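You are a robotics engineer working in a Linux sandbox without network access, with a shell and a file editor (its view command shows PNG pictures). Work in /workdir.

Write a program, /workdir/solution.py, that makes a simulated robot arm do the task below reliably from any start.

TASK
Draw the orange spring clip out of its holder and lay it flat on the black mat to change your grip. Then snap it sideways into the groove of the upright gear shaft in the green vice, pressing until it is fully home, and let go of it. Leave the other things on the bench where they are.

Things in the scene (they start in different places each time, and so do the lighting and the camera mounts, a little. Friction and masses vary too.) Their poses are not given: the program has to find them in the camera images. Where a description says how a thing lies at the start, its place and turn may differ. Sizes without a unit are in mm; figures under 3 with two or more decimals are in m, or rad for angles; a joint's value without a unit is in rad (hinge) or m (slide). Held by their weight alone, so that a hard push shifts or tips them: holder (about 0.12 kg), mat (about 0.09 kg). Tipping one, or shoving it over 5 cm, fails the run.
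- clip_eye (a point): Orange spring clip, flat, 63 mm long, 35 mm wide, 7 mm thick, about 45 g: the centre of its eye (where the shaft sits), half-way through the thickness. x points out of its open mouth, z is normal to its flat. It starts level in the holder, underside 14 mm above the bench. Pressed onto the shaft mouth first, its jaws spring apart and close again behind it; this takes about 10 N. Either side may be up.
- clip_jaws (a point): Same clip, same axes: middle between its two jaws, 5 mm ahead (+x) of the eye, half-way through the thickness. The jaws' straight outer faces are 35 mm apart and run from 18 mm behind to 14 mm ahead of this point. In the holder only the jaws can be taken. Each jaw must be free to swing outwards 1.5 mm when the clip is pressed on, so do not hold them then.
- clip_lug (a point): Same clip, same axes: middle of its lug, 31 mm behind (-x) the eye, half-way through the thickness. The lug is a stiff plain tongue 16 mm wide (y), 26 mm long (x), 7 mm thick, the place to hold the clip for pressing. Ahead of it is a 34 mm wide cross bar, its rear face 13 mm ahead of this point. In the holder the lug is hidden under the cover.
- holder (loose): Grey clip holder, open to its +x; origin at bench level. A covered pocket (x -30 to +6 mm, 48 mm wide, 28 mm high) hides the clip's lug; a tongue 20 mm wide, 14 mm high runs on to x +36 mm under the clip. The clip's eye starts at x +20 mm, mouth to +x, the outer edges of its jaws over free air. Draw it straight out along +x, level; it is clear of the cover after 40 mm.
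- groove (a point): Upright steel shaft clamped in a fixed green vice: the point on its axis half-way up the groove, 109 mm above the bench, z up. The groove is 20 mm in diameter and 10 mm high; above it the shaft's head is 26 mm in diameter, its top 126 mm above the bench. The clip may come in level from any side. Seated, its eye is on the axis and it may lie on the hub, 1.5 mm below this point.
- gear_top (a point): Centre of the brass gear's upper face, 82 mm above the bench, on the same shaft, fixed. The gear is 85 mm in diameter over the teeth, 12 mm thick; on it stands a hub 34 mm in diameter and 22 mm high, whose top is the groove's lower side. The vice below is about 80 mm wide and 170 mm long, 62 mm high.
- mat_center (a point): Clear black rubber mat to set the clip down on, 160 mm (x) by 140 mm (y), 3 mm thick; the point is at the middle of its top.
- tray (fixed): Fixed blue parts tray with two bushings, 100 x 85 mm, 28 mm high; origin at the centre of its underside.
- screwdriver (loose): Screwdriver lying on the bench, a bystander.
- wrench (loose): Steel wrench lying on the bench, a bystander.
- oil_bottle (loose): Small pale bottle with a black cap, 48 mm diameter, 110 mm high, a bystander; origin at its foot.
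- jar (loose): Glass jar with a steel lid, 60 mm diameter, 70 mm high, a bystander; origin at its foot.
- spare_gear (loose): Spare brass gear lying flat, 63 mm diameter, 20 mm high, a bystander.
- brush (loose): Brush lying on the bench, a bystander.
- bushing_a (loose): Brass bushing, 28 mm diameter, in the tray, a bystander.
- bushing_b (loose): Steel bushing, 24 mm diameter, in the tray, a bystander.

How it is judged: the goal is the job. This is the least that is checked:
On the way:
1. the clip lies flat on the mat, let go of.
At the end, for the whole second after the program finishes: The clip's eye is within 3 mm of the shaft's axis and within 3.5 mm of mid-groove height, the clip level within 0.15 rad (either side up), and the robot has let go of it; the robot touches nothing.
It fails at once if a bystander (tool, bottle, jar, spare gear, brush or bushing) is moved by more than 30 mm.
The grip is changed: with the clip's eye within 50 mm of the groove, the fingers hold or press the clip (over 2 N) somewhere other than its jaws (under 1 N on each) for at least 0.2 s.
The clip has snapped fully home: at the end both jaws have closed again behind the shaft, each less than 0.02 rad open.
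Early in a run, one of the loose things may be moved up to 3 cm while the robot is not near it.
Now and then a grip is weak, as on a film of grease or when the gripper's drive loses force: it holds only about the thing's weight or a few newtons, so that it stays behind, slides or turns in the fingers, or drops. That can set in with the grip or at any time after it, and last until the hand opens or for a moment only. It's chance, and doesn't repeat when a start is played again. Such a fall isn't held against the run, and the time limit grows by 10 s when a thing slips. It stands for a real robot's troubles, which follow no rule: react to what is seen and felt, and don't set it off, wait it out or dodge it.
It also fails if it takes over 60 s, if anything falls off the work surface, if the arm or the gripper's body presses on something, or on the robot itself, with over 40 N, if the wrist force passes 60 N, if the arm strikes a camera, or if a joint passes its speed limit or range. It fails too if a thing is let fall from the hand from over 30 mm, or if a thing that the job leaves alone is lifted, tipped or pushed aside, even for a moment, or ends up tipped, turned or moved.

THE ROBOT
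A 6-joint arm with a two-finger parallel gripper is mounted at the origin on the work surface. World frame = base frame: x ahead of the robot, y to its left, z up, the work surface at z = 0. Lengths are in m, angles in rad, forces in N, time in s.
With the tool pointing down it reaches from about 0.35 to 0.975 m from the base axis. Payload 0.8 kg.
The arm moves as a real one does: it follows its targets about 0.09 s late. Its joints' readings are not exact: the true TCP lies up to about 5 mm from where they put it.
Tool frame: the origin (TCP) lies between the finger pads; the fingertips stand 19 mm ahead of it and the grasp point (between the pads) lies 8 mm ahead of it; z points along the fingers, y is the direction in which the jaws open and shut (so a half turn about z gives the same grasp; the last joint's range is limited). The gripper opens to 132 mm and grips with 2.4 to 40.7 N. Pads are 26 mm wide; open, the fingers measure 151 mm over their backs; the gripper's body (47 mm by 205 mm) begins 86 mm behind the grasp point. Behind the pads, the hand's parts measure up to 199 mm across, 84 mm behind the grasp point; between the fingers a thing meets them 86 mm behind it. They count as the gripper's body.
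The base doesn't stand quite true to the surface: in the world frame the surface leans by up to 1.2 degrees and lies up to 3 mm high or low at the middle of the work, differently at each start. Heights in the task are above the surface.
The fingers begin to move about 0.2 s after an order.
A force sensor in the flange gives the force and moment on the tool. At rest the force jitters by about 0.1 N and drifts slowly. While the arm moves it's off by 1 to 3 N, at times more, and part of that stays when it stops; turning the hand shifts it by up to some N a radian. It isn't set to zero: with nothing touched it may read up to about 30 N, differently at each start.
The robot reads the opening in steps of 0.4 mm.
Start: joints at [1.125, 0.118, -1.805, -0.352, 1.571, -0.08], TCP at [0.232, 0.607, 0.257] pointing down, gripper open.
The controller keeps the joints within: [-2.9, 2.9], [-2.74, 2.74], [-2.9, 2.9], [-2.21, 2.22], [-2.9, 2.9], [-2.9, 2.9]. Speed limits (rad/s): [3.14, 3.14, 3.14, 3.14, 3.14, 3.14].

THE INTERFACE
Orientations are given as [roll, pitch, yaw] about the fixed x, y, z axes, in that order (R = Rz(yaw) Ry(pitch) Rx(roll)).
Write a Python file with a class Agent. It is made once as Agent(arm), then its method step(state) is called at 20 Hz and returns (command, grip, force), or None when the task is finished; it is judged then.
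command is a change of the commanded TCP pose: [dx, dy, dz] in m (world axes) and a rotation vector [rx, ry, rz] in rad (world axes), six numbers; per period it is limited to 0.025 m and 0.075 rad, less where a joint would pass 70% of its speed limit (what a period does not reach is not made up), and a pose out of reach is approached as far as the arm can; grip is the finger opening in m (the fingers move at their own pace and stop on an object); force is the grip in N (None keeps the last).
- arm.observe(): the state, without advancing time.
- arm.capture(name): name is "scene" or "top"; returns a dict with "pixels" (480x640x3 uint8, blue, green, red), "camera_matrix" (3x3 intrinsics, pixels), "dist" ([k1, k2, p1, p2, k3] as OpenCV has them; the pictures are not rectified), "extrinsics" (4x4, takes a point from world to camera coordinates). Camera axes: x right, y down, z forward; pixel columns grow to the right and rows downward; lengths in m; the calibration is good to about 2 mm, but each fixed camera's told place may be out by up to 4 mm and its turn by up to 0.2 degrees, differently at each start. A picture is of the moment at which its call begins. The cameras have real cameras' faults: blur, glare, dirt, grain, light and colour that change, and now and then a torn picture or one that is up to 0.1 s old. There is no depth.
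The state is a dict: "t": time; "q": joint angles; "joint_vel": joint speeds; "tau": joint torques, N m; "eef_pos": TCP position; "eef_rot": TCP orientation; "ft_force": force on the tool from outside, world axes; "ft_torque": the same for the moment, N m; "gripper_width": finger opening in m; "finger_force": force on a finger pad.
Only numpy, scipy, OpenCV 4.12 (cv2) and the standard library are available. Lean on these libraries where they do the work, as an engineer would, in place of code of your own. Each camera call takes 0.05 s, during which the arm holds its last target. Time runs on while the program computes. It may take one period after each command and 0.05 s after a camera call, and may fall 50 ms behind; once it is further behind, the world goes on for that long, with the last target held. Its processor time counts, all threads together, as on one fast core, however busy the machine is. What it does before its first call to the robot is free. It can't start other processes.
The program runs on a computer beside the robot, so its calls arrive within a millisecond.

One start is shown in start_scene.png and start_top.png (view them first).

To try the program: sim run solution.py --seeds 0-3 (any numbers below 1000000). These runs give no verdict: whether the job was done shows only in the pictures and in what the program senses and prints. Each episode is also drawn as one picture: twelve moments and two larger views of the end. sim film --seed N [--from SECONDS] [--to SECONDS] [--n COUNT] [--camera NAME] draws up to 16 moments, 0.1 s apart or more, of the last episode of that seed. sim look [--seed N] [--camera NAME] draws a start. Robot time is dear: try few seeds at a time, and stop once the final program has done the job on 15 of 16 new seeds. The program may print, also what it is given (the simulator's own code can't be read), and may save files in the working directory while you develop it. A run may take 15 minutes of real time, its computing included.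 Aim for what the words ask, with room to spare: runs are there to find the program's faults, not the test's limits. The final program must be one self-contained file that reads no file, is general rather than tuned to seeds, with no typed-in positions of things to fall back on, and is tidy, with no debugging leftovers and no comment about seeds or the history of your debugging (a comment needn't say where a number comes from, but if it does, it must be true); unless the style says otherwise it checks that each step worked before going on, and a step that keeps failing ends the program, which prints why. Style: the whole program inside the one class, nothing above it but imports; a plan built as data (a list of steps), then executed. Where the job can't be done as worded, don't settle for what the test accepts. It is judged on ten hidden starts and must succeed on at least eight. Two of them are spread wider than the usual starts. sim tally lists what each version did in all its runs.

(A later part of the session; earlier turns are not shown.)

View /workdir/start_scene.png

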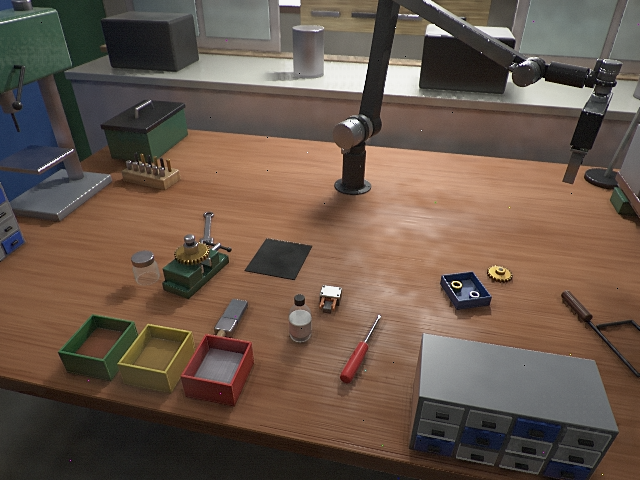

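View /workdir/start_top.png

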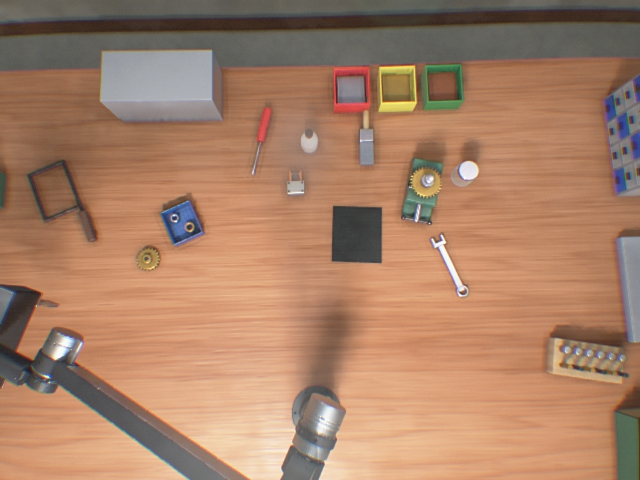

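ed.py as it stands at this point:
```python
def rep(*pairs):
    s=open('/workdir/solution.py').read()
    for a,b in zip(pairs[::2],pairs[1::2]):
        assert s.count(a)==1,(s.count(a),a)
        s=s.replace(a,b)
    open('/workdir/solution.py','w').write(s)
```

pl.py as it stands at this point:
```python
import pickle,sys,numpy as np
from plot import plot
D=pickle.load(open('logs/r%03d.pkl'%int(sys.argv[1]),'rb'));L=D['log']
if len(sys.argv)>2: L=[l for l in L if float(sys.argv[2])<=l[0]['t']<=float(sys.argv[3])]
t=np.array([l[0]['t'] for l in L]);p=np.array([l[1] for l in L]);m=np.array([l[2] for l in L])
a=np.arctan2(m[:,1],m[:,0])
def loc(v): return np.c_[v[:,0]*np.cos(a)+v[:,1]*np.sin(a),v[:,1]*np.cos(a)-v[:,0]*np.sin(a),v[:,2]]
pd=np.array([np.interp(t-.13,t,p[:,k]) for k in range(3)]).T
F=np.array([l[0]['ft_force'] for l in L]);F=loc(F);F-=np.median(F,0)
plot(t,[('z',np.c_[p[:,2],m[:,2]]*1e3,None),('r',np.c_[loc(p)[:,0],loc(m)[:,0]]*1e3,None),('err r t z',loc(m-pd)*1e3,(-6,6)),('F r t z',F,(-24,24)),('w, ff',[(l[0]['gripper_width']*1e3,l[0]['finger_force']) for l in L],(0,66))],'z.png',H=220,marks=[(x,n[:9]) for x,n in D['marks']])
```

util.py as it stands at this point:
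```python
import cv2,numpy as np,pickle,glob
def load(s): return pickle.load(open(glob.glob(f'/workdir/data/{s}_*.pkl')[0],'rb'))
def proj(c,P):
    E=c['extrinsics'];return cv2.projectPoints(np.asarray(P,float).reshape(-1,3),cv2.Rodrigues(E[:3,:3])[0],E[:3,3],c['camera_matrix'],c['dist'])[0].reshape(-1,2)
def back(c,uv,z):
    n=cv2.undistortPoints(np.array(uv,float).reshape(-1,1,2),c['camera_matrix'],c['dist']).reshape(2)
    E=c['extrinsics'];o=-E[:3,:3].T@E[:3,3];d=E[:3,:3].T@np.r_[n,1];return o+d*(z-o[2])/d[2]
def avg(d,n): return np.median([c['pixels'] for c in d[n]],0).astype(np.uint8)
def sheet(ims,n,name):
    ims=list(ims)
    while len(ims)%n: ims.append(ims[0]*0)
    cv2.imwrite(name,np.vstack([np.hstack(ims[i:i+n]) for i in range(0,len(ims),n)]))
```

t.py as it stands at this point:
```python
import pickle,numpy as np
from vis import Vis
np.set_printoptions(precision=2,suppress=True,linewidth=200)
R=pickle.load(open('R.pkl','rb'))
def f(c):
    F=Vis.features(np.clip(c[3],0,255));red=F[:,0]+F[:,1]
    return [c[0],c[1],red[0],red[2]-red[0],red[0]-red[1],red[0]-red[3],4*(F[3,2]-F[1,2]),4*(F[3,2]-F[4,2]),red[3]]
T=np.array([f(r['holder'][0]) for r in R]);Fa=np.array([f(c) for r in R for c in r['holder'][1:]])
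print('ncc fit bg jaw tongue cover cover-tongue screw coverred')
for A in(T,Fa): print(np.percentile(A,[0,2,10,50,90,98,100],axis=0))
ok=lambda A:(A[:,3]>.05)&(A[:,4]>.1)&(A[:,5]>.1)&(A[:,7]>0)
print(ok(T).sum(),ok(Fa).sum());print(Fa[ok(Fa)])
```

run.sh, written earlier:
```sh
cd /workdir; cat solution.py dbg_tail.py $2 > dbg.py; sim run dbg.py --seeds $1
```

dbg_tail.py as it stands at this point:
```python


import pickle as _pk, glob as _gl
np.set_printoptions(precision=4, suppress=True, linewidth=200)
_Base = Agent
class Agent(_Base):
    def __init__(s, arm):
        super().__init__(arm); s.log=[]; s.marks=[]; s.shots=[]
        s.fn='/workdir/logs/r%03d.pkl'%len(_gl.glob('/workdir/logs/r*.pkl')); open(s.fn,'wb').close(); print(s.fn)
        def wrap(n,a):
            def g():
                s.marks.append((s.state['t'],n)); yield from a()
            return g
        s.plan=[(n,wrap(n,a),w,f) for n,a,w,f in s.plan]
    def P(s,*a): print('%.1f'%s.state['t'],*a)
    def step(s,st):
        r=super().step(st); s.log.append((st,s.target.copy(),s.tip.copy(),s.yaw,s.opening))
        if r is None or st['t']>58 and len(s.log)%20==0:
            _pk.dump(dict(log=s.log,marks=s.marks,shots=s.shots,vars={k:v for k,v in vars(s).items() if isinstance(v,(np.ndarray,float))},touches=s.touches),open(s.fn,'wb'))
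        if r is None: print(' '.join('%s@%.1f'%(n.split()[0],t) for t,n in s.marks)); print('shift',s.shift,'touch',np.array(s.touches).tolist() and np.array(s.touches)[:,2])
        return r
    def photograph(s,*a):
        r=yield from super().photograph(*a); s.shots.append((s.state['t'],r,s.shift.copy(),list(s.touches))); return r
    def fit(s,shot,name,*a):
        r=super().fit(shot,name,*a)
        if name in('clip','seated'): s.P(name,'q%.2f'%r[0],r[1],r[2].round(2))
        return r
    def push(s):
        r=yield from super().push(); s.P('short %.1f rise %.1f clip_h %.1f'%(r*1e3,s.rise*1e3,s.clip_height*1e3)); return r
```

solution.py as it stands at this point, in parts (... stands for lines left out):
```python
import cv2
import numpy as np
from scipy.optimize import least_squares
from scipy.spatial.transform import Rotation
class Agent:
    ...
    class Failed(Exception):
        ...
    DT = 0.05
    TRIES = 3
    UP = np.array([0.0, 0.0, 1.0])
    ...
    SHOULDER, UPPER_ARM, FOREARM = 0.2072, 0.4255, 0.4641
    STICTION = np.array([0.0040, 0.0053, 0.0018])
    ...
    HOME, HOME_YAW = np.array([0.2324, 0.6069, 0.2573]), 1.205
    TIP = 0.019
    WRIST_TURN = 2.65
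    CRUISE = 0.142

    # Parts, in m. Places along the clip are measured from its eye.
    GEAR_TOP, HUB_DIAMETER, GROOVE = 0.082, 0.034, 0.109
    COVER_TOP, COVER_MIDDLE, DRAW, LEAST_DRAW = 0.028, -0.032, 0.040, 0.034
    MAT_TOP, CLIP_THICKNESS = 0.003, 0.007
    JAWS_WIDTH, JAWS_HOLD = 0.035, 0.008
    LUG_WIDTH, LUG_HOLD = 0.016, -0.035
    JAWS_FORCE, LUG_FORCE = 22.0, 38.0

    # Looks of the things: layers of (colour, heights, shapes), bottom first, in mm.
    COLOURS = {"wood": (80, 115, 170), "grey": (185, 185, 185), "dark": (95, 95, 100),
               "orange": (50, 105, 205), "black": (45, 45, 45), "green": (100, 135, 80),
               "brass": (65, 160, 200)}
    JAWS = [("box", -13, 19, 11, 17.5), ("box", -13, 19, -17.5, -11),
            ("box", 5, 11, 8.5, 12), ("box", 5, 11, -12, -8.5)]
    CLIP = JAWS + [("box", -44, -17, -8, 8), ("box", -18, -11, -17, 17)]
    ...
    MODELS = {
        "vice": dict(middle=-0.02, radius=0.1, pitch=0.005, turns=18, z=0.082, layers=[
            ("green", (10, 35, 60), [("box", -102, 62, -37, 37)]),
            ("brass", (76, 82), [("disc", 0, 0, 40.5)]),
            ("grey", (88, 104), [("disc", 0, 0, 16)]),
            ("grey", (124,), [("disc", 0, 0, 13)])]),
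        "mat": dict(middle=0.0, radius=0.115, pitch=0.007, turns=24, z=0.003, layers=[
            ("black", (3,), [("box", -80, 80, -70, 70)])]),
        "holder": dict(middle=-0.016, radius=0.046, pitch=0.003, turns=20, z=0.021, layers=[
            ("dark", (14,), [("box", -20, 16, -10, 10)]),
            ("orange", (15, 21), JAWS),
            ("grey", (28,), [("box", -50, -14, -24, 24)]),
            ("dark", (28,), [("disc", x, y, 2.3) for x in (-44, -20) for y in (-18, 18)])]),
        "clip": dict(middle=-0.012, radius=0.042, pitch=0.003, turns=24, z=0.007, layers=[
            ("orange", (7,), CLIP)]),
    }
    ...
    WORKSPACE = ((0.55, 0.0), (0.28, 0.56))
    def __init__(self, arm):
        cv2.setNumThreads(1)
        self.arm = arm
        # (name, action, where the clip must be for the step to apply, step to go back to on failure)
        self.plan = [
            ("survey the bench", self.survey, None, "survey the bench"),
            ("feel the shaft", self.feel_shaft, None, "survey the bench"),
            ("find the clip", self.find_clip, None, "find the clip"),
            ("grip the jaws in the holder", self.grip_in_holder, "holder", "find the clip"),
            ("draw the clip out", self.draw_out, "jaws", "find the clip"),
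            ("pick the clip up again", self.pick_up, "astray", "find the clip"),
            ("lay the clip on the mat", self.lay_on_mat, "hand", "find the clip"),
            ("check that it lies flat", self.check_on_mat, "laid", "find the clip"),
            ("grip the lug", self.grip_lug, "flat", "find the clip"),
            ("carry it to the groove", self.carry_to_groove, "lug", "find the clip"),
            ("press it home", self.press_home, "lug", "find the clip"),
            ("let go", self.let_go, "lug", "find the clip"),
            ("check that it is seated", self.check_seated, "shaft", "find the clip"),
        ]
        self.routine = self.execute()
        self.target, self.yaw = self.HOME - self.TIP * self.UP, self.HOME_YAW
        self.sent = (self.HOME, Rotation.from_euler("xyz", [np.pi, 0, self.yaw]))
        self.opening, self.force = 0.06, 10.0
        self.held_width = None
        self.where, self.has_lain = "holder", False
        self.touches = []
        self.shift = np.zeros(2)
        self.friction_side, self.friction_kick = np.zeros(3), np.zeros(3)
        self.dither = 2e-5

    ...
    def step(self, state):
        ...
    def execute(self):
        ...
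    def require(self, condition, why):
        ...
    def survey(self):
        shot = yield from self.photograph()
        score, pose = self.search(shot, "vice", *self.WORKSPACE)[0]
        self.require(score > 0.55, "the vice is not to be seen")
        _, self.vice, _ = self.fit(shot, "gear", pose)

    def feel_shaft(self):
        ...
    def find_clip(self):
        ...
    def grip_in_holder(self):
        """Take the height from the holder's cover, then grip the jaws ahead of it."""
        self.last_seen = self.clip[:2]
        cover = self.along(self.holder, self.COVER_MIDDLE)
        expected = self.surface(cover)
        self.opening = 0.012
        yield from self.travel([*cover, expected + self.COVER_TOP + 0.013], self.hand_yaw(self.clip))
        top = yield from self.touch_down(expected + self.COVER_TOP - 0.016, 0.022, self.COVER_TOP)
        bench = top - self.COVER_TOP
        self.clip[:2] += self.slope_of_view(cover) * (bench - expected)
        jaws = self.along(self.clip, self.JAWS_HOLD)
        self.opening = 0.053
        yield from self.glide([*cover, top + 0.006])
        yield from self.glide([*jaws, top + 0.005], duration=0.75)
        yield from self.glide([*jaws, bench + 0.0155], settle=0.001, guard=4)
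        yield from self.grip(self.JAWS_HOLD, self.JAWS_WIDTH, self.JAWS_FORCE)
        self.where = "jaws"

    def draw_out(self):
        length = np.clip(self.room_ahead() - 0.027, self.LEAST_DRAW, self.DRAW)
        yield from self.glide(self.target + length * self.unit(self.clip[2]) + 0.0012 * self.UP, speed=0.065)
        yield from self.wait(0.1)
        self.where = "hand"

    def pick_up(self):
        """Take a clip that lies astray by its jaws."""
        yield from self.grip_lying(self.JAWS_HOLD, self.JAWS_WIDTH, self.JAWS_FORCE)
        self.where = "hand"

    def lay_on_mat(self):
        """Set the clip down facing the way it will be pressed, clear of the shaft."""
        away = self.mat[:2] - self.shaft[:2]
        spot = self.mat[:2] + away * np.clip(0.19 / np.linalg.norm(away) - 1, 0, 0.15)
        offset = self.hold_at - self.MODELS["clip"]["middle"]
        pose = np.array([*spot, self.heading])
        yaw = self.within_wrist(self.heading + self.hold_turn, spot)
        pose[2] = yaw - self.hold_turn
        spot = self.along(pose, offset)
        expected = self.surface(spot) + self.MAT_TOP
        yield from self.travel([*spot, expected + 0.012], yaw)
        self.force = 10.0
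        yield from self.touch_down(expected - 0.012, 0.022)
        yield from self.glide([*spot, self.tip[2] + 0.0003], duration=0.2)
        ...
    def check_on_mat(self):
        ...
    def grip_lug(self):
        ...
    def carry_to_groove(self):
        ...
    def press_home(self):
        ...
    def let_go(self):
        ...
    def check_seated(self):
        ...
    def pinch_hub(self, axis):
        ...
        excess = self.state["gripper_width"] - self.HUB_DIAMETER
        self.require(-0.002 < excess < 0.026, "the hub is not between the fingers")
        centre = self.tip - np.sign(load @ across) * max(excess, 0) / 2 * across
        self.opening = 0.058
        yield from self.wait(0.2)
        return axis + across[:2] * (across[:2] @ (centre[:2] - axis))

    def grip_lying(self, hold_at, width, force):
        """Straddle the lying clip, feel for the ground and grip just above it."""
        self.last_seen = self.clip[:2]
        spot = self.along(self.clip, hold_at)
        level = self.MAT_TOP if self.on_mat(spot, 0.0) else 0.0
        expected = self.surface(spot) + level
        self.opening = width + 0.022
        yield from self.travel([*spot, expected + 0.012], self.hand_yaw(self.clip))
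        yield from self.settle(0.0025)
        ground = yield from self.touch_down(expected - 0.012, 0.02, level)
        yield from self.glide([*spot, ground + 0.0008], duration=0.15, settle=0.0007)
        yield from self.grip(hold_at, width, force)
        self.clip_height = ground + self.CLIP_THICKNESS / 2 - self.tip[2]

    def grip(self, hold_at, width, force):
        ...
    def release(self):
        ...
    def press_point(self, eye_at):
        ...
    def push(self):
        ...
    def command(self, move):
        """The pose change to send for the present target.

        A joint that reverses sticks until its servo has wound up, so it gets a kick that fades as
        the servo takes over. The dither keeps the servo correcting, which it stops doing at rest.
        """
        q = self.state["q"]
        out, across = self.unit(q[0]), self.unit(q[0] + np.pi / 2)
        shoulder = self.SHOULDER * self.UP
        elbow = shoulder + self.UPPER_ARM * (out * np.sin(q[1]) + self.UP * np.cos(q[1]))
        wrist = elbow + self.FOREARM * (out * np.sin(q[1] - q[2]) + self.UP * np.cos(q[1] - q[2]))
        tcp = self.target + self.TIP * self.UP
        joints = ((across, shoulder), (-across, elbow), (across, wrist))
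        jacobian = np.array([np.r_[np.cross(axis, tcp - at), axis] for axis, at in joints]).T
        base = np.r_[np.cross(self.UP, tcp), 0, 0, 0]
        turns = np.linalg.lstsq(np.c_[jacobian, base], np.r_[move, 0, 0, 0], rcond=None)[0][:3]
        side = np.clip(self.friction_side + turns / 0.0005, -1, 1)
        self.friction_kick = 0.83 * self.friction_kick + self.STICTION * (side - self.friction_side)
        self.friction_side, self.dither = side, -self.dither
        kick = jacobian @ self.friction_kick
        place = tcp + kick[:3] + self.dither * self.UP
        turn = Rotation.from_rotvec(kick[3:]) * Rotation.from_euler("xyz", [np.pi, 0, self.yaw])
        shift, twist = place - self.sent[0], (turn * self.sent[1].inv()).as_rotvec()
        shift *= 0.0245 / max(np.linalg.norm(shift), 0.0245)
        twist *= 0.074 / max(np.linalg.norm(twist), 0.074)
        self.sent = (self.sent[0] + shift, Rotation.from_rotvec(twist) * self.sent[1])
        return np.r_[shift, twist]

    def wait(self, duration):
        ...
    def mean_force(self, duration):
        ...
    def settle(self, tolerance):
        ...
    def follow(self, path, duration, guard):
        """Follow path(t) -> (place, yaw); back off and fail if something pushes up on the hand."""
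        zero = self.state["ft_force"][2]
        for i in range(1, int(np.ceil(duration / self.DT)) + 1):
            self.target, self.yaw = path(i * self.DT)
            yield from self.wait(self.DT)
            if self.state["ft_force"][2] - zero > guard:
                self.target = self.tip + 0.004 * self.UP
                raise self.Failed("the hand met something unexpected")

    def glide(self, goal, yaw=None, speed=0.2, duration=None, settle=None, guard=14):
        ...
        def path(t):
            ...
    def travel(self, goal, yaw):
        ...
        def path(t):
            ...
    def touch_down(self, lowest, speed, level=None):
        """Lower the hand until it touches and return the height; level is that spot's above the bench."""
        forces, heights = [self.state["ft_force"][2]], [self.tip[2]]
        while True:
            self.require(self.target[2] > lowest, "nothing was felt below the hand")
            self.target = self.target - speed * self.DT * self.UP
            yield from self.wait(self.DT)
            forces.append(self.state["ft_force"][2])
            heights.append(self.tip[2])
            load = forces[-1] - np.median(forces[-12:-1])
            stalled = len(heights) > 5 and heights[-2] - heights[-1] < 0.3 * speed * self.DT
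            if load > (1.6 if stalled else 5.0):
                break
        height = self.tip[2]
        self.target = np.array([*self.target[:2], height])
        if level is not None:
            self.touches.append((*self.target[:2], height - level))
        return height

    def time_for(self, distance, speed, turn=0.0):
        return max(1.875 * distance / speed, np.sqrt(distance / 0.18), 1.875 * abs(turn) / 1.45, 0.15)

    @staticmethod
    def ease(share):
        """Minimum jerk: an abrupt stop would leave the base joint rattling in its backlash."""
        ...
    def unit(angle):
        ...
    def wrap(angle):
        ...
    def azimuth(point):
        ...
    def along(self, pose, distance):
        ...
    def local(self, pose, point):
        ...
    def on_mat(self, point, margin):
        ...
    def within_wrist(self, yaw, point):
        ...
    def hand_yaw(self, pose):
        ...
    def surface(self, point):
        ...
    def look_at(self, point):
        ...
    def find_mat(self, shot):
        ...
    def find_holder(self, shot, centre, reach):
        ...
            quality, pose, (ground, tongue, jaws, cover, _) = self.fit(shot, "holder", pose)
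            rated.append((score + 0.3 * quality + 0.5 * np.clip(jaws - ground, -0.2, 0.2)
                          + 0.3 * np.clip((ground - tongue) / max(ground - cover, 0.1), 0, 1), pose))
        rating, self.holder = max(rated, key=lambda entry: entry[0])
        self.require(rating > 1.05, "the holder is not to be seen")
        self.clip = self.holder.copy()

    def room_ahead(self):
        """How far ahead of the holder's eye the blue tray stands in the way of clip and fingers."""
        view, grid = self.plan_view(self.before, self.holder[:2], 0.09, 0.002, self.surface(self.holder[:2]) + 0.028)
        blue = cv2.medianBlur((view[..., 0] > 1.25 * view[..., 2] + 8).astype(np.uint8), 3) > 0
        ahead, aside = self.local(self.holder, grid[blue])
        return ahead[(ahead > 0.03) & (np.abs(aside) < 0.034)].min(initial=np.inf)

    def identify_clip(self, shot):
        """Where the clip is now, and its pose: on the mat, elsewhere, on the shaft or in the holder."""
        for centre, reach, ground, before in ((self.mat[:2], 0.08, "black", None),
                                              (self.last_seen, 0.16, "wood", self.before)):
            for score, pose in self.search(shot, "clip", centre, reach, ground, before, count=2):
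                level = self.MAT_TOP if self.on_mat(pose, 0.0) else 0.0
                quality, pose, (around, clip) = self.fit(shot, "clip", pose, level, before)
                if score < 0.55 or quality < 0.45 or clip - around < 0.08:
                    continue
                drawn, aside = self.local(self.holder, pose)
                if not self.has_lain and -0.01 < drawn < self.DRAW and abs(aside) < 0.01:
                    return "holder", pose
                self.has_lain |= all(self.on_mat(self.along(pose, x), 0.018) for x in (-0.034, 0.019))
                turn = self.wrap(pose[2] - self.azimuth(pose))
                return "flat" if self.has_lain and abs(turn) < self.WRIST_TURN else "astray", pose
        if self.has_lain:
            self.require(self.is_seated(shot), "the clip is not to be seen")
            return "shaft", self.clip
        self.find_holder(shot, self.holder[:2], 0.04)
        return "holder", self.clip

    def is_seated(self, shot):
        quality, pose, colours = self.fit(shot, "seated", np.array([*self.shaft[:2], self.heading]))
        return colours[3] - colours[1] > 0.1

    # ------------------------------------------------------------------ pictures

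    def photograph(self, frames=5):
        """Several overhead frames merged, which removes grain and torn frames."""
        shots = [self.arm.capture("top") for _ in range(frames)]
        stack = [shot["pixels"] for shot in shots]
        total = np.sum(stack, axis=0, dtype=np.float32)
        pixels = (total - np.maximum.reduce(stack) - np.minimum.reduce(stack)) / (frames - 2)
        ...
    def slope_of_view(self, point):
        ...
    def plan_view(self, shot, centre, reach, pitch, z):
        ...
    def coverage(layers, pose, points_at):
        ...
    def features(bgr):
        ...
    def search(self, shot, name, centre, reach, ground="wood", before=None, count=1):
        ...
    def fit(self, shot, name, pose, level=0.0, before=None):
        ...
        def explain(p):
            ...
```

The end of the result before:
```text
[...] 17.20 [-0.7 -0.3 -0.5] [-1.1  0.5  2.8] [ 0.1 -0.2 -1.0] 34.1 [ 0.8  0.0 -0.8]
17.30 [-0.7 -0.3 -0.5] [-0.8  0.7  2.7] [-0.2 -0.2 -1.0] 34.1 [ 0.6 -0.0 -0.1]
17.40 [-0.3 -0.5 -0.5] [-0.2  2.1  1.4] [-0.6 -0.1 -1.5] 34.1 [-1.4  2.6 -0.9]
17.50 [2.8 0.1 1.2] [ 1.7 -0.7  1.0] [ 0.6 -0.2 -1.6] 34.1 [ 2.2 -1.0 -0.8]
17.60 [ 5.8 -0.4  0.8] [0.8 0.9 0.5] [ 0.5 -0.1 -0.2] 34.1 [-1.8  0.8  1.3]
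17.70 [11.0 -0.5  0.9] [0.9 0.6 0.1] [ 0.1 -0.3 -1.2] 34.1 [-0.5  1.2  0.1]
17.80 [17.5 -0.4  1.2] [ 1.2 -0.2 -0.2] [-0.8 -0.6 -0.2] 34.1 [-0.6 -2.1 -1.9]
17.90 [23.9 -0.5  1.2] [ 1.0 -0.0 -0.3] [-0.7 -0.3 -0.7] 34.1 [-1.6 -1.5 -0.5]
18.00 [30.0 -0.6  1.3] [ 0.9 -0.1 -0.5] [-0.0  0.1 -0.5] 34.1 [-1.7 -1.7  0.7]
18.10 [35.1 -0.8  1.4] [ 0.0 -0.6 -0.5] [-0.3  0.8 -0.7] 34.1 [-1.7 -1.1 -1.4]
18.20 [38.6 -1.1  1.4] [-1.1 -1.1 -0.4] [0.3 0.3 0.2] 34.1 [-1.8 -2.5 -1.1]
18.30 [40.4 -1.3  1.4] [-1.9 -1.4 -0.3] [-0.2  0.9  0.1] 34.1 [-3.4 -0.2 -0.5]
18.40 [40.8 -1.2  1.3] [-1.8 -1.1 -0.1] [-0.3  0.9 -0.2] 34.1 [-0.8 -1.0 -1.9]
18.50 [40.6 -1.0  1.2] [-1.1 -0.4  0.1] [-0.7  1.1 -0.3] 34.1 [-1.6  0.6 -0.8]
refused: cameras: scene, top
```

```bash
cd /workdir; cat > e.py <<'E'
from ed import rep
import re
s=open('solution.py').read()
def between(a,b): i=s.index(a); return s[i:s.index(b,i)]
rep(between('    def room_ahead(','    def identify_clip('),'',
between('    def draw_out(','    def pick_up('),'''    def draw_out(self):
        """Draw level: a clip that rises against the cover takes the holder along."""
        ahead = self.unit(self.clip[2])
        start = np.array([*self.target[:2], self.tip[2]])
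        for _ in range(2):
            drawn, rubbed = yield from self.slide(start, ahead, self.DRAW)
            if drawn - rubbed > self.LEAST_DRAW:
                self.where = "hand"
                return
            if rubbed:
                start = start + drawn * ahead
            else:
                # Something fixed is in the way: make room by nudging the holder back.
                start = start - (self.DRAW - drawn) * ahead
                yield from self.glide(start - 0.003 * ahead, speed=0.05)
                yield from self.glide(start, duration=0.5, settle=0.0008)
        yield from self.release()
        raise self.Failed("it does not come clear of the holder")

''',
'''    def grip_lying(''','''    def slide(self, start, ahead, length):
        """Move level until done or blocked; return the way made, and how much of it was made too high."""
        zero = yield from self.mean_force(0.1)
        drawn = rubbed = 0.0
        for share in np.linspace(0.04, 1.12, 30):
            self.target = start + length * self.ease(share) * ahead
            yield from self.wait(self.DT)
            made = (self.tip - start) @ ahead - drawn
            drawn += made
            rubbed += max(made, 0) * (self.tip[2] - start[2] > self.HEADROOM and drawn < self.LEAST_DRAW)
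            if (zero - self.state["ft_force"]) @ ahead > 4:
                self.target = start + (drawn - 0.0005) * ahead
                break
        return drawn, rubbed

    def grip_lying(''',
'''DRAW, LEAST_DRAW = 0.028, -0.032, 0.040, 0.034''','''HEADROOM = 0.028, -0.032, 0.0024
    DRAW, LEAST_DRAW = 0.040, 0.034''',
'JAWS_HOLD = 0.035, 0.008','JAWS_HOLD = 0.035, 0.009',
'''        jaws = self.along(self.clip, self.JAWS_HOLD)
''','''        behind, jaws = (self.along(self.clip, self.JAWS_HOLD + x) for x in (-0.004, 0.0))
''',
'''        yield from self.glide([*jaws, top + 0.005], duration=0.75)
        yield from self.glide([*jaws, bench + 0.0155], settle=0.001, guard=4)
''','''        yield from self.glide([*behind, top + 0.005], duration=0.8)
        yield from self.glide([*behind, bench + 0.0155], duration=0.55, guard=5)
        # Arriving in the direction of the draw takes up the joints' friction and backlash.
        yield from self.glide([*jaws, bench + 0.0155], duration=0.6, settle=0.0008)
''',
between('        forces, heights = [self','    def time_for('),'''        forces, heights = [self.state["ft_force"][2]], [self.tip[2]]
        while True:
            self.require(self.target[2] > lowest, "nothing was felt below the hand")
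            # The target leads only a little, which keeps the touch light.
            if self.tip[2] - self.target[2] < 0.13 * speed + 0.002 or len(forces) % 4 == 0:
                self.target = self.target - speed * self.DT * self.UP
            yield from self.wait(self.DT)
            forces.append(self.state["ft_force"][2])
            heights.append(self.tip[2])
            if len(forces) > 3:
                load = np.array(forces[-2:]) - np.median(forces[-16:-2])
                stalled = abs(heights[-3] - heights[-1]) < 0.0005
                if load[-1] > 6 or stalled and load.mean() > 1.6:
                    break
        height = self.tip[2]
        self.target = np.array([*self.target[:2], height])
        if level is not None:
            self.touches.append((*self.target[:2], height - level))
        return height

''',
'1.45, 0.15)','1.45, 0.35 if distance > 0.002 else 0.15)',
'''            self.target, self.yaw = path(i * self.DT)
            yield from self.wait(self.DT)
            if self.state["ft_force"][2] - zero > guard:''','''            self.target, self.yaw = path(i * self.DT)
            yield from self.wait(self.DT)
            if i > 4 and self.state["ft_force"][2] - zero > guard:''',
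'self.feel_shaft, None, "survey the bench"','self.feel_shaft, None, "feel the shaft"',
'''        _, self.vice, _ = self.fit(shot, "gear", pose)
''','''        _, self.vice, _ = self.fit(shot, "gear", pose)
        self.first_shot = shot
''',
between('    def is_seated(','    # ------------------------------------------------------------------ pictures'),'''    def is_seated(self, shot):
        """True if something clip-shaped and redder than gear and hub has appeared around the shaft."""
        pose = np.array([*self.shaft[:2], self.heading])
        _, pose, (_, gear, _, clip, _) = self.fit(shot, "seated", pose, before=self.first_shot)
        return clip - gear > 0.05 and np.linalg.norm(pose[:2] - self.shaft[:2]) < 0.005

''',
'''        self.friction_kick = 0.83 * self.friction_kick + self.STICTION * (side - self.friction_side)
        self.friction_side, self.dither = side, -self.dither
        kick = jacobian @ self.friction_kick
''','''        self.kicks = self.kicks[1:] + [0.83 * self.kicks[-1] + self.STICTION * (side - self.friction_side)]
        self.friction_side, self.dither = side, -self.dither
        kick = jacobian @ (0.6 * self.kicks[-1] + 0.4 * self.kicks[0])
''',
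'self.friction_side, self.friction_kick = np.zeros(3), np.zeros(3)','self.friction_side, self.kicks = np.zeros(3), [np.zeros(3)] * 3',
)
s=open('dbg_tail.py').read()
s+='''    def slide(s,start,*a):
        n=len(s.log); r=yield from super().slide(start,*a); z=np.array([l[2][2] for l in s.log[n:]])-start[2]
        s.P('draw',np.array(r)*1e3,'z %.1f..%.1f'%(z.min()*1e3,z.max()*1e3),'w %.1f'%(s.state['gripper_width']*1e3))
        s.extra=[s.arm.capture('scene'),s.arm.capture('top')]; return r
    def check_on_mat(s):
        p=s.last_seen.copy(); yield from super().check_on_mat(); s.P('placed err',s.local(np.r_[p,s.heading],s.clip)*1e3,'yaw %.3f'%(s.clip[2]-s.heading))
'''
s=s.replace('touches=s.touches','touches=s.touches,extra=getattr(s,"extra",0)')
open('dbg_tail.py','w').write(s)
E
python3 e.py; bash run.sh 0-3
```

```text
seed 0: stopped at 61.34 s: the program stopped with an error, or used up its computing time (61.34 s, 0.39 s of it while the program computed)
  peaks (forces smoothed over 0.04 s; joint_speed as a share of its limit): {'wrist_N': 17.34, 'joint_speed': 0.47}
  printed:
    Traceback (most recent call last):
      File "/workdir/dbg.py", line 708, in step
        r=super().step(st); s.log.append((st,s.target.copy(),s.tip.copy(),s.yaw,s.opening))
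      File "/workdir/dbg.py", line 109, in step
        if next(self.routine, "finished") == "finished":
           ~~~~^^^^^^^^^^^^^^^^^^^^^^^^^^
      File "/workdir/dbg.py", line 123, in execute
        yield from action()
      File "/workdir/dbg.py", line 703, in g
        s.marks.append((s.state['t'],n)); yield from a()
                                          ^^^^^^^^^^^^^^
      File "/workdir/dbg.py", line 272, in check_seated
        self.require(self.is_seated(shot), "the clip is not seen on the shaft")
                     ~~~~~~~~~~~~~~^^^^^^
      File "/workdir/dbg.py", line 584, in is_seated
        _, pose, (_, gear, _, clip, _) = self.fit(shot, "seated", pose, before=self.first_shot)
                                         ~~~~~~~~^^^^^^^^^^^^^^^^^^^^^^^^^^^^^^^^^^^^^^^^^^^^^^
    TypeError: Agent.fit() got an unexpected keyword argument 'before'
    /workdir/logs/r005.pkl
    19.5 draw [31.6787  0.    ] z -0.2..0.0 w 33.8
    23.7 draw [40.2491  0.    ] z -0.1..0.1 w 33.8
    29.3 clip q0.91 [ 0.4893 -0.0637 -0.3999] [0.15 0.73]
    29.3 placed err [9.577  0.1869] yaw 0.011
    37.3 short 22.9 rise 0.0 clip_h 2.6
    39.7 short 23.1 rise -1.6 clip_h 2.6
    42.0 short 23.0 rise -3.2 clip_h 2.6
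    44.8 short 23.0 rise -4.8 clip_h 2.6
    45.1 s: could not press it home: the clip does not enter the groove; trying again
    50.0 clip q0.90 [ 0.4923 -0.0644 -0.408 ] [0.15 0.71]
    59.1 short -0.7 rise 0.0 clip_h 2.2
seed 1: stopped at 40.63 s: the program stopped with an error, or used up its computing time (40.63 s, 0.58 s of it while the program computed)
  peaks (forces smoothed over 0.04 s; joint_speed as a share of its limit): {'wrist_N': 15.34, 'joint_speed': 0.47}
  printed:
    Traceback (most recent call last):
      File "/workdir/dbg.py", line 708, in step
        r=super().step(st); s.log.append((st,s.target.copy(),s.tip.copy(),s.yaw,s.opening))
      File "/workdir/dbg.py", line 109, in step
        if next(self.routine, "finished") == "finished":
           ~~~~^^^^^^^^^^^^^^^^^^^^^^^^^^
      File "/workdir/dbg.py", line 123, in execute
        yield from action()
      File "/workdir/dbg.py", line 703, in g
        s.marks.append((s.state['t'],n)); yield from a()
                                          ^^^^^^^^^^^^^^
      File "/workdir/dbg.py", line 272, in check_seated
        self.require(self.is_seated(shot), "the clip is not seen on the shaft")
                     ~~~~~~~~~~~~~~^^^^^^
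      File "/workdir/dbg.py", line 584, in is_seated
        _, pose, (_, gear, _, clip, _) = self.fit(shot, "seated", pose, before=self.first_shot)
                                         ~~~~~~~~^^^^^^^^^^^^^^^^^^^^^^^^^^^^^^^^^^^^^^^^^^^^^^
    TypeError: Agent.fit() got an unexpected keyword argument 'before'
    /workdir/logs/r006.pkl
    16.1 s: could not grip the jaws in the holder: the hand met something unexpected; trying again
    17.9 clip q0.56 [ 0.548  -0.2195 -2.8798] [0.18 0.54]
    17.9 clip q0.65 [ 0.5291 -0.22   -2.862 ] [0.29 0.51]
    17.9 clip q0.56 [ 0.3551  0.1509 -0.7416] [-0.19  0.03]
    17.9 clip q0.14 [ 0.4365 -0.0318 -2.5797] [-0.02  0.08]
    25.0 draw [39.9139  0.    ] z -0.3..0.0 w 34.5
    30.0 clip q0.90 [ 0.5291 -0.1146 -0.3649] [0.05 0.72]
    30.0 placed err [10.1456 -0.3676] yaw 0.055
    38.4 short -1.5 rise 0.0 clip_h 2.7
seed 2: stopped at 36.53 s: the program stopped with an error, or used up its computing time (36.53 s, 0.38 s of it while the program computed)
  peaks (forces smoothed over 0.04 s; joint_speed as a share of its limit): {'wrist_N': 19.76, 'joint_speed': 0.47}
  printed:
    Traceback (most recent call last):
      File "/workdir/dbg.py", line 708, in step
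        r=super().step(st); s.log.append((st,s.target.copy(),s.tip.copy(),s.yaw,s.opening))
      File "/workdir/dbg.py", line 109, in step
        if next(self.routine, "finished") == "finished":
           ~~~~^^^^^^^^^^^^^^^^^^^^^^^^^^
      File "/workdir/dbg.py", line 123, in execute
        yield from action()
      File "/workdir/dbg.py", line 703, in g
        s.marks.append((s.state['t'],n)); yield from a()
                                          ^^^^^^^^^^^^^^
      File "/workdir/dbg.py", line 272, in check_seated
        self.require(self.is_seated(shot), "the clip is not seen on the shaft")
                     ~~~~~~~~~~~~~~^^^^^^
      File "/workdir/dbg.py", line 584, in is_seated
        _, pose, (_, gear, _, clip, _) = self.fit(shot, "seated", pose, before=self.first_shot)
                                         ~~~~~~~~^^^^^^^^^^^^^^^^^^^^^^^^^^^^^^^^^^^^^^^^^^^^^^
    TypeError: Agent.fit() got an unexpected keyword argument 'before'
    /workdir/logs/r005.pkl
    20.0 draw [39.9392  0.    ] z -0.0..0.0 w 33.8
    25.4 clip q0.92 [ 0.5055 -0.004  -0.4129] [0.15 0.9 ]
    25.4 placed err [8.9414 1.5067] yaw -0.001
    34.3 short -0.8 rise 0.0 clip_h 2.8
seed 3: stopped at 39.71 s: the program stopped with an error, or used up its computing time (39.71 s, 0.51 s of it while the program computed)
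  peaks (forces smoothed over 0.04 s; joint_speed as a share of its limit): {'wrist_N': 19.43, 'joint_speed': 0.47}
  printed:
    Traceback (most recent call last):
      File "/workdir/dbg.py", line 708, in step
        r=super().step(st); s.log.append((st,s.target.copy(),s.tip.copy(),s.yaw,s.opening))
      File "/workdir/dbg.py", line 109, in step
        if next(self.routine, "finished") == "finished":
           ~~~~^^^^^^^^^^^^^^^^^^^^^^^^^^
      File "/workdir/dbg.py", line 123, in execute
        yield from action()
      File "/workdir/dbg.py", line 703, in g
        s.marks.append((s.state['t'],n)); yield from a()
                                          ^^^^^^^^^^^^^^
      File "/workdir/dbg.py", line 272, in check_seated
        self.require(self.is_seated(shot), "the clip is not seen on the shaft")
                     ~~~~~~~~~~~~~~^^^^^^
      File "/workdir/dbg.py", line 584, in is_seated
        _, pose, (_, gear, _, clip, _) = self.fit(shot, "seated", pose, before=self.first_shot)
                                         ~~~~~~~~^^^^^^^^^^^^^^^^^^^^^^^^^^^^^^^^^^^^^^^^^^^^^^
    TypeError: Agent.fit() got an unexpected keyword argument 'before'
    /workdir/logs/r007.pkl
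    21.9 draw [39.976  0.   ] z -0.0..0.3 w 34.5
    28.0 clip q0.91 [ 0.4877  0.0811 -0.6198] [0.14 0.84]
    28.0 placed err [13.583  4.27 ] yaw -0.035
    37.5 short 1.2 rise 0.0 clip_h 3.0
seed 0 drawn, picture: /workdir/pics/film_35_0.png
seed 1 drawn, picture: /workdir/pics/film_35_1.png
seed 2 drawn, picture: /workdir/pics/film_35_2.png
seed 3 drawn, picture: /workdir/pics/film_35_3.png
4 run
```

```bash
cd /workdir; python3 - <<'E'
s=open('dbg_tail.py').read()
s=s.replace('''        s.fn='/workdir/logs/r%03d.pkl'%len(_gl.glob('/workdir/logs/r*.pkl')); open(s.fn,'wb').close(); print(s.fn)''','''        for i in range(999):
            s.fn='/workdir/logs/r%03d.pkl'%i
            try: open(s.fn,'xb').close(); break
            except FileExistsError: pass
        print(s.fn)''')
s=s.replace('def fit(s,shot,name,*a):','def fit(s,shot,name,*a,**k):').replace('fit(shot,name,*a)','fit(shot,name,*a,**k)')
open('dbg_tail.py','w').write(s)
E
python3 pl.py 5 30 60; sim film --seed 0 --from 33 --to 44 --n 6 --camera scene;sim film --seed 1 --from 14.5 --to 16.5 --n 6 --camera scene
```

View /workdir/z.png

```text
picture: /workdir/pics/part_1_0.png
picture: /workdir/pics/part_2_1.png
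```

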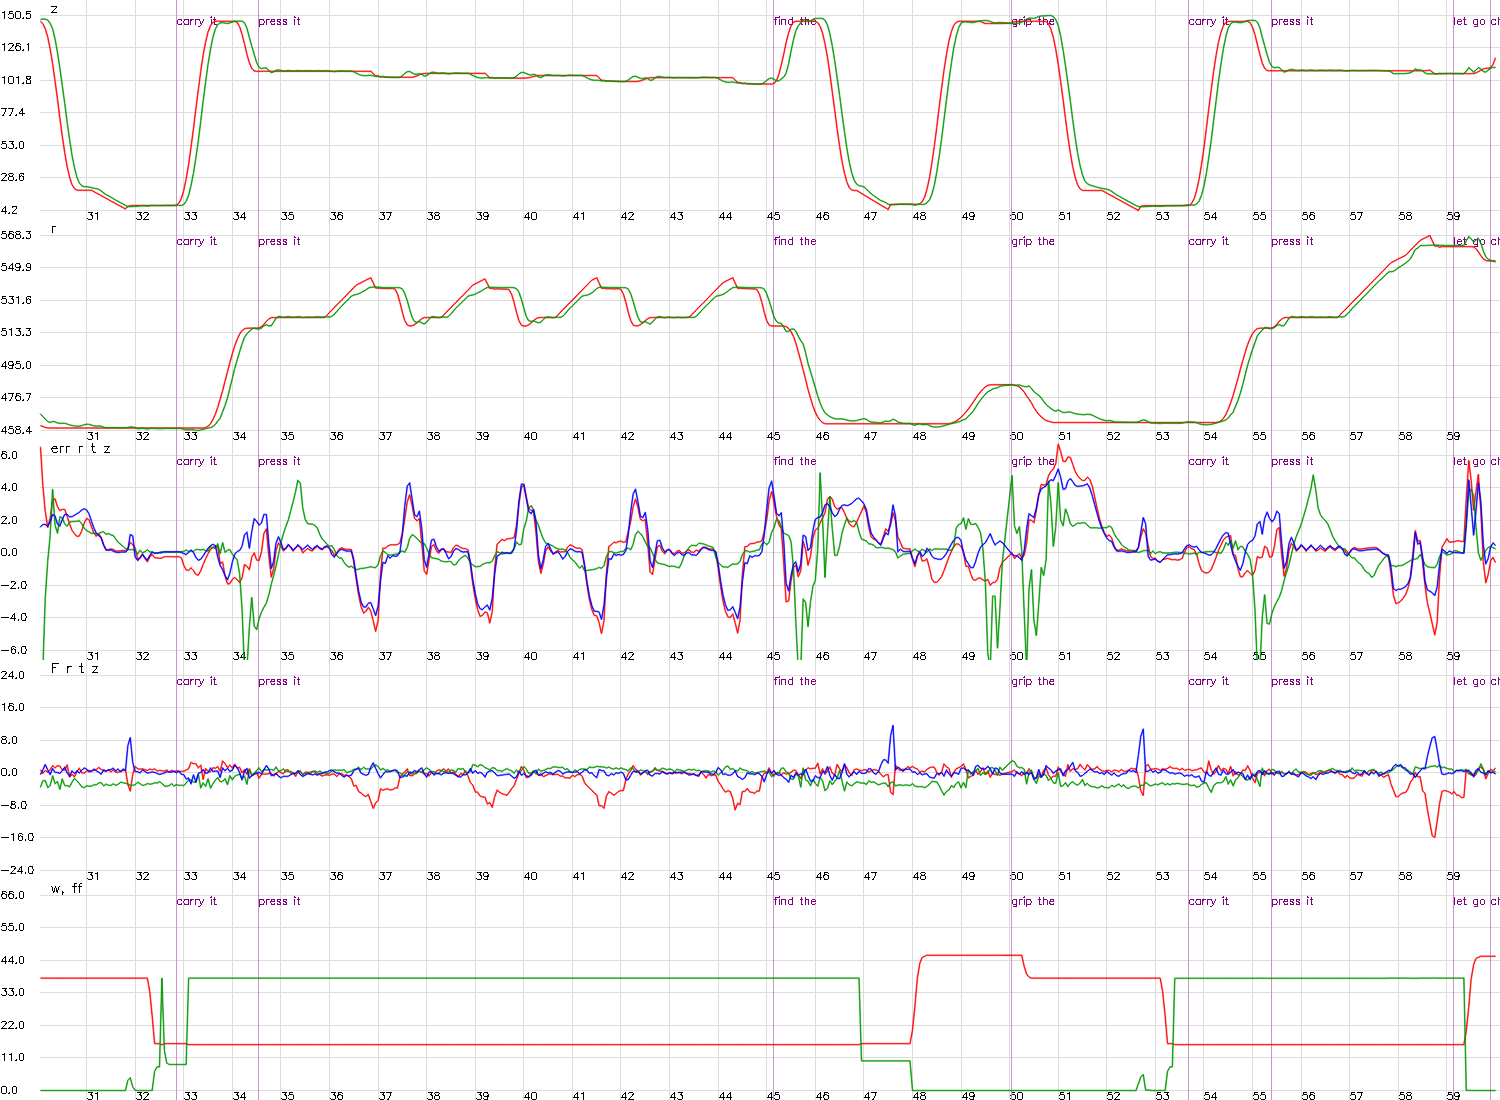

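View /workdir/pics/part_2_1.png

```bash
cd /workdir; python3 -c "
import pickle,numpy as np,cv2
from util import *
D=pickle.load(open('logs/r005.pkl','rb'));o=[]
for c in D['extra']:
    x,y=proj(c,[*D['vars']['holder'][:2],.02])[0].astype(int);o.append(cv2.resize(c['pixels'][y-50:y+50,x-50:x+50],(500,500),interpolation=cv2.INTER_CUBIC))
sheet(o,2,'z1.png')
for l in D['log']:
    if 32.3<l[0]['t']<33.2 or 46.8<l[0]['t']<47.7: print('%.2f'%l[0]['t'],l[0]['finger_force'],l[0]['gripper_width'],l[2][2].round(4),l[0]['ft_force'].round(1))
"; python3 pl.py 5 4 28
```

View /workdir/z1.png

View /workdir/z.png

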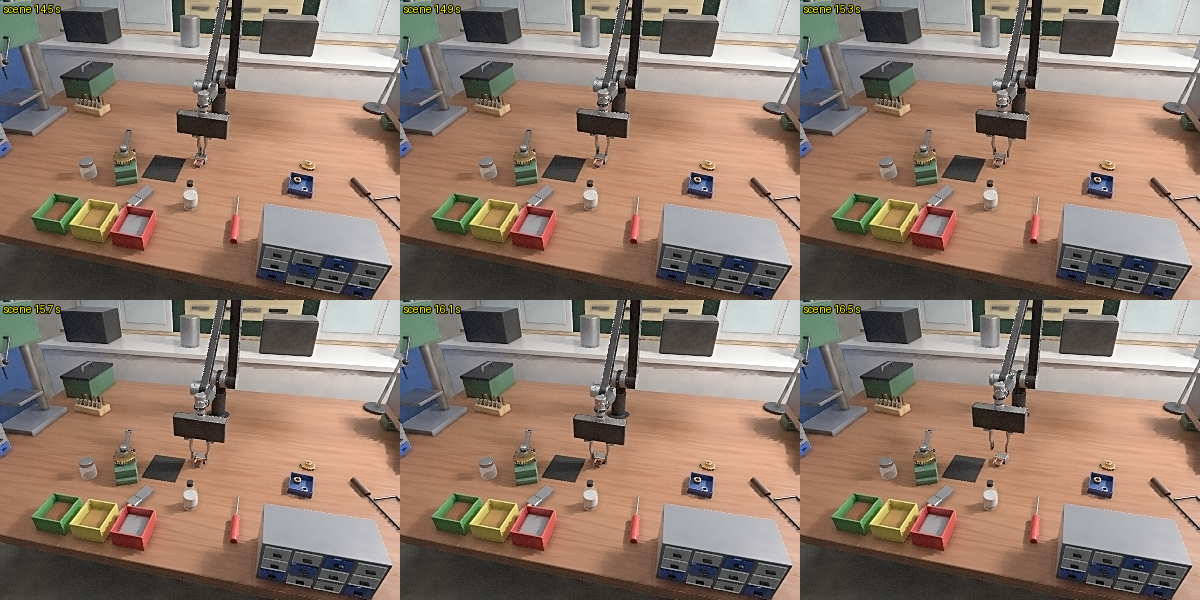

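```text
32.34 0.0 0.025344 0.0079 [ 12.   -0.5 -15.7]
32.39 6.513173952698708 0.01584 0.0079 [ 12.2  -0.2 -15.8]
32.44 7.985471785068512 0.01584 0.0079 [ 11.8  -0.3 -16.1]
32.49 7.9845187067985535 0.01584 0.0079 [ 11.9   0.  -16.3]
32.54 37.982863783836365 0.015488 0.0079 [ 11.8  -0.3 -16.1]
32.59 13.552469909191132 0.01584 0.008 [ 11.6  -1.  -15.9]
32.64 9.244525283575058 0.01584 0.008 [ 11.8  -1.1 -15.7]
32.69 8.83078247308731 0.01584 0.008 [ 11.4  -0.9 -15.7]
32.74 8.782482594251633 0.01584 0.008 [ 11.8  -0.4 -15.7]
32.79 8.776751607656479 0.01584 0.008 [ 11.5  -0.9 -15.5]
32.84 8.775614351034164 0.01584 0.008 [ 11.7  -0.6 -15.9]
32.89 8.775864690542221 0.01584 0.008 [ 11.5  -0.8 -15.5]
32.94 8.774900883436203 0.01584 0.008 [ 11.6  -0.8 -16.3]
32.99 8.77565860748291 0.01584 0.0087 [ 11.6  -0.9 -16.4]
33.04 8.775233924388885 0.01584 0.0109 [ 11.9  -0.3 -17.4]
33.09 38.005555272102356 0.015488 0.0156 [ 12.3   0.5 -17.2]
33.14 37.99946844577789 0.015488 0.0228 [ 13.9   0.2 -18.6]
33.19 37.99914479255676 0.015488 0.0322 [ 13.5  -0.3 -16.4]
46.84 37.999200224876404 0.015488 0.024 [ 12.2   0.  -16.3]
46.89 37.99941658973694 0.015488 0.0227 [ 12.   -0.1 -15.6]
46.94 9.999521523714066 0.01584 0.0224 [ 11.7  -0.3 -16. ]
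46.99 9.99938428401947 0.01584 0.0217 [ 12.   -0.3 -16.1]
47.04 9.999298006296158 0.01584 0.0203 [ 11.9  -0.6 -15.9]
47.09 9.999590367078781 0.01584 0.0184 [ 11.5   0.3 -14.8]
47.14 9.999611377716064 0.01584 0.0167 [ 11.8  -0.1 -15. ]
47.19 9.999550133943558 0.01584 0.0153 [ 12.  -0. -16.]
47.24 9.99927967786789 0.01584 0.014 [ 11.9  -0.4 -16.3]
47.29 9.999580532312393 0.01584 0.0127 [ 11.6  -0.7 -15.6]
47.34 10.00262662768364 0.01584 0.0115 [ 10.8  -0.4 -14. ]
47.39 10.004020482301712 0.01584 0.0108 [ 10.3  -0.1 -12.7]
47.44 10.004377663135529 0.01584 0.0101 [ 10.7  -0.2 -12.8]
47.49 10.00461459159851 0.01584 0.0088 [ 10.8  -1.1 -13.5]
47.54 10.014703273773193 0.01584 0.0085 [ 6.6  0.4 -6.8]
47.59 10.015409588813782 0.01584 0.0085 [ 6.   0.6 -4.2]
47.64 10.001446008682251 0.01584 0.0086 [ 13.1  -1.1 -15.2]
47.69 10.003796964883804 0.01584 0.0087 [ 12.1  -0.8 -14.5]
```

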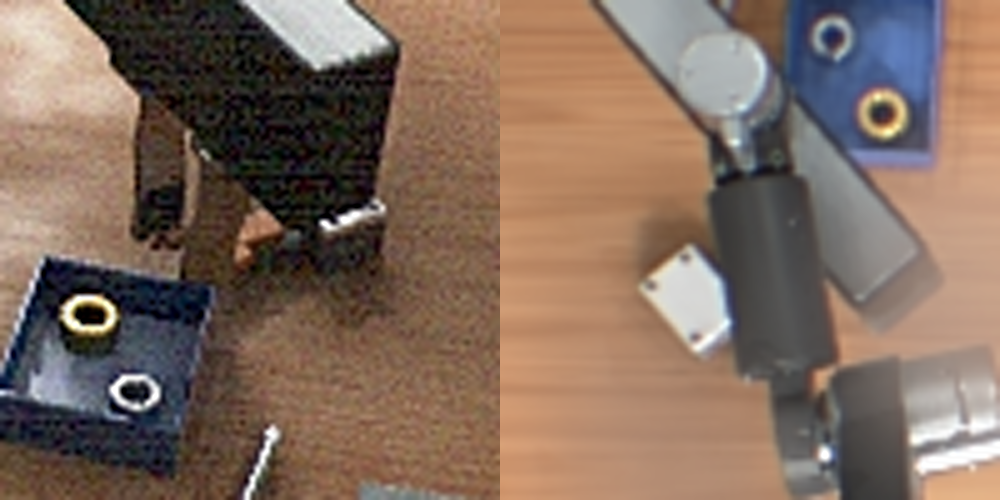

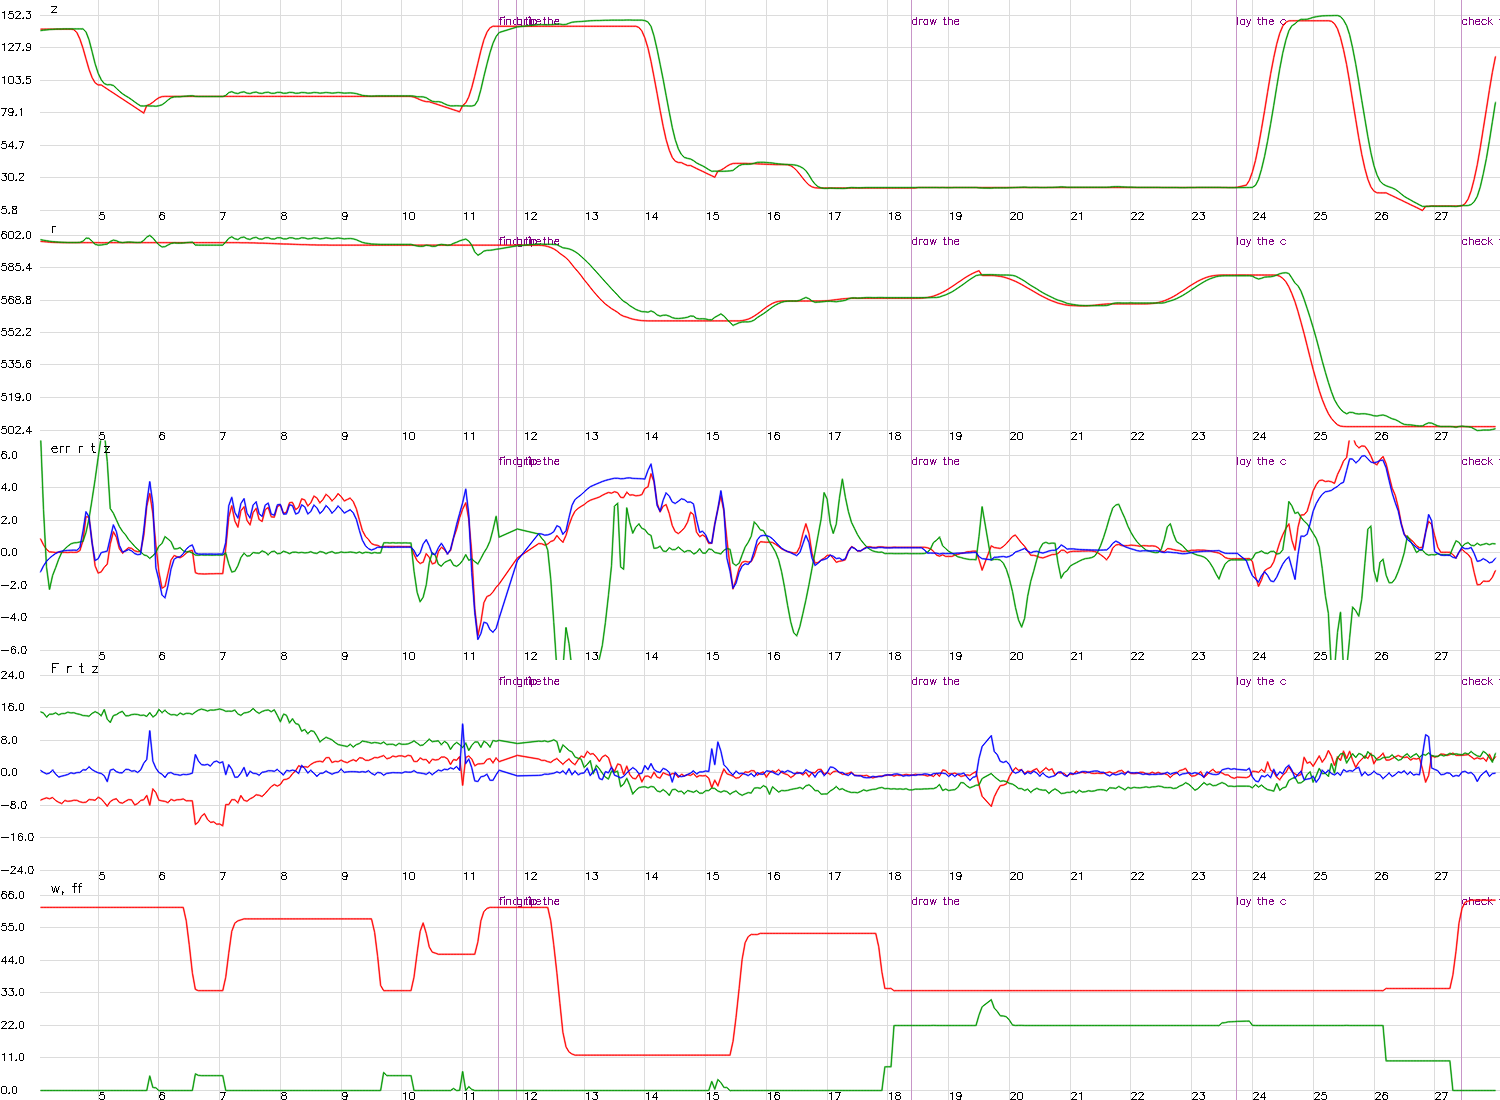

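```bash
cd /workdir; cat > t.py <<'E'
import pickle,numpy as np
from solution import Agent
from util import proj
A=Agent(None)
for n in (0,3,4,5):
    D=pickle.load(open('logs/r%03d.pkl'%n,'rb'));t,sh,A.shift,A.touches=D['shots'][2];E=sh['extrinsics'];A.camera=-E[:3,:3].T@E[:3,3];A.mat=D['vars']['mat']
    s,p=A.search(sh,'clip',A.mat[:2],.08,'black')[0];q,p,_=A.fit(sh,'clip',p,.003)
    c=A.plan_view(sh,A.along(p,-.028),.003,.002,.01)[0].reshape(-1,3).mean(0);w=np.median(A.plan_view(sh,A.mat[:2],.2,.01,.01)[0].reshape(-1,3),0)
    print(n,s,c,w,A.features(c)-A.features(w))
E
python3 t.py
```

```text
0 0.8098351955413818 [124.562775 190.95961  249.48383 ] [111.6875 150.5    201.5   ] [-0.01959324  0.12330246  0.05558217]
3 0.6807032227516174 [ 92.48301 144.66524 233.1825 ] [106.234375 136.50781  180.32031 ] [0.18936634 0.1771183  0.01336849]
4 0.7776322364807129 [ 75.95688 130.44894 215.7829 ] [ 79.78027 114.74609 158.10547] [0.17517662 0.15934801 0.02919936]
5 0.7798182368278503 [120.38121 184.85262 248.90715] [107.46387 144.95801 194.76367] [0.00611115 0.12380505 0.05661929]
```

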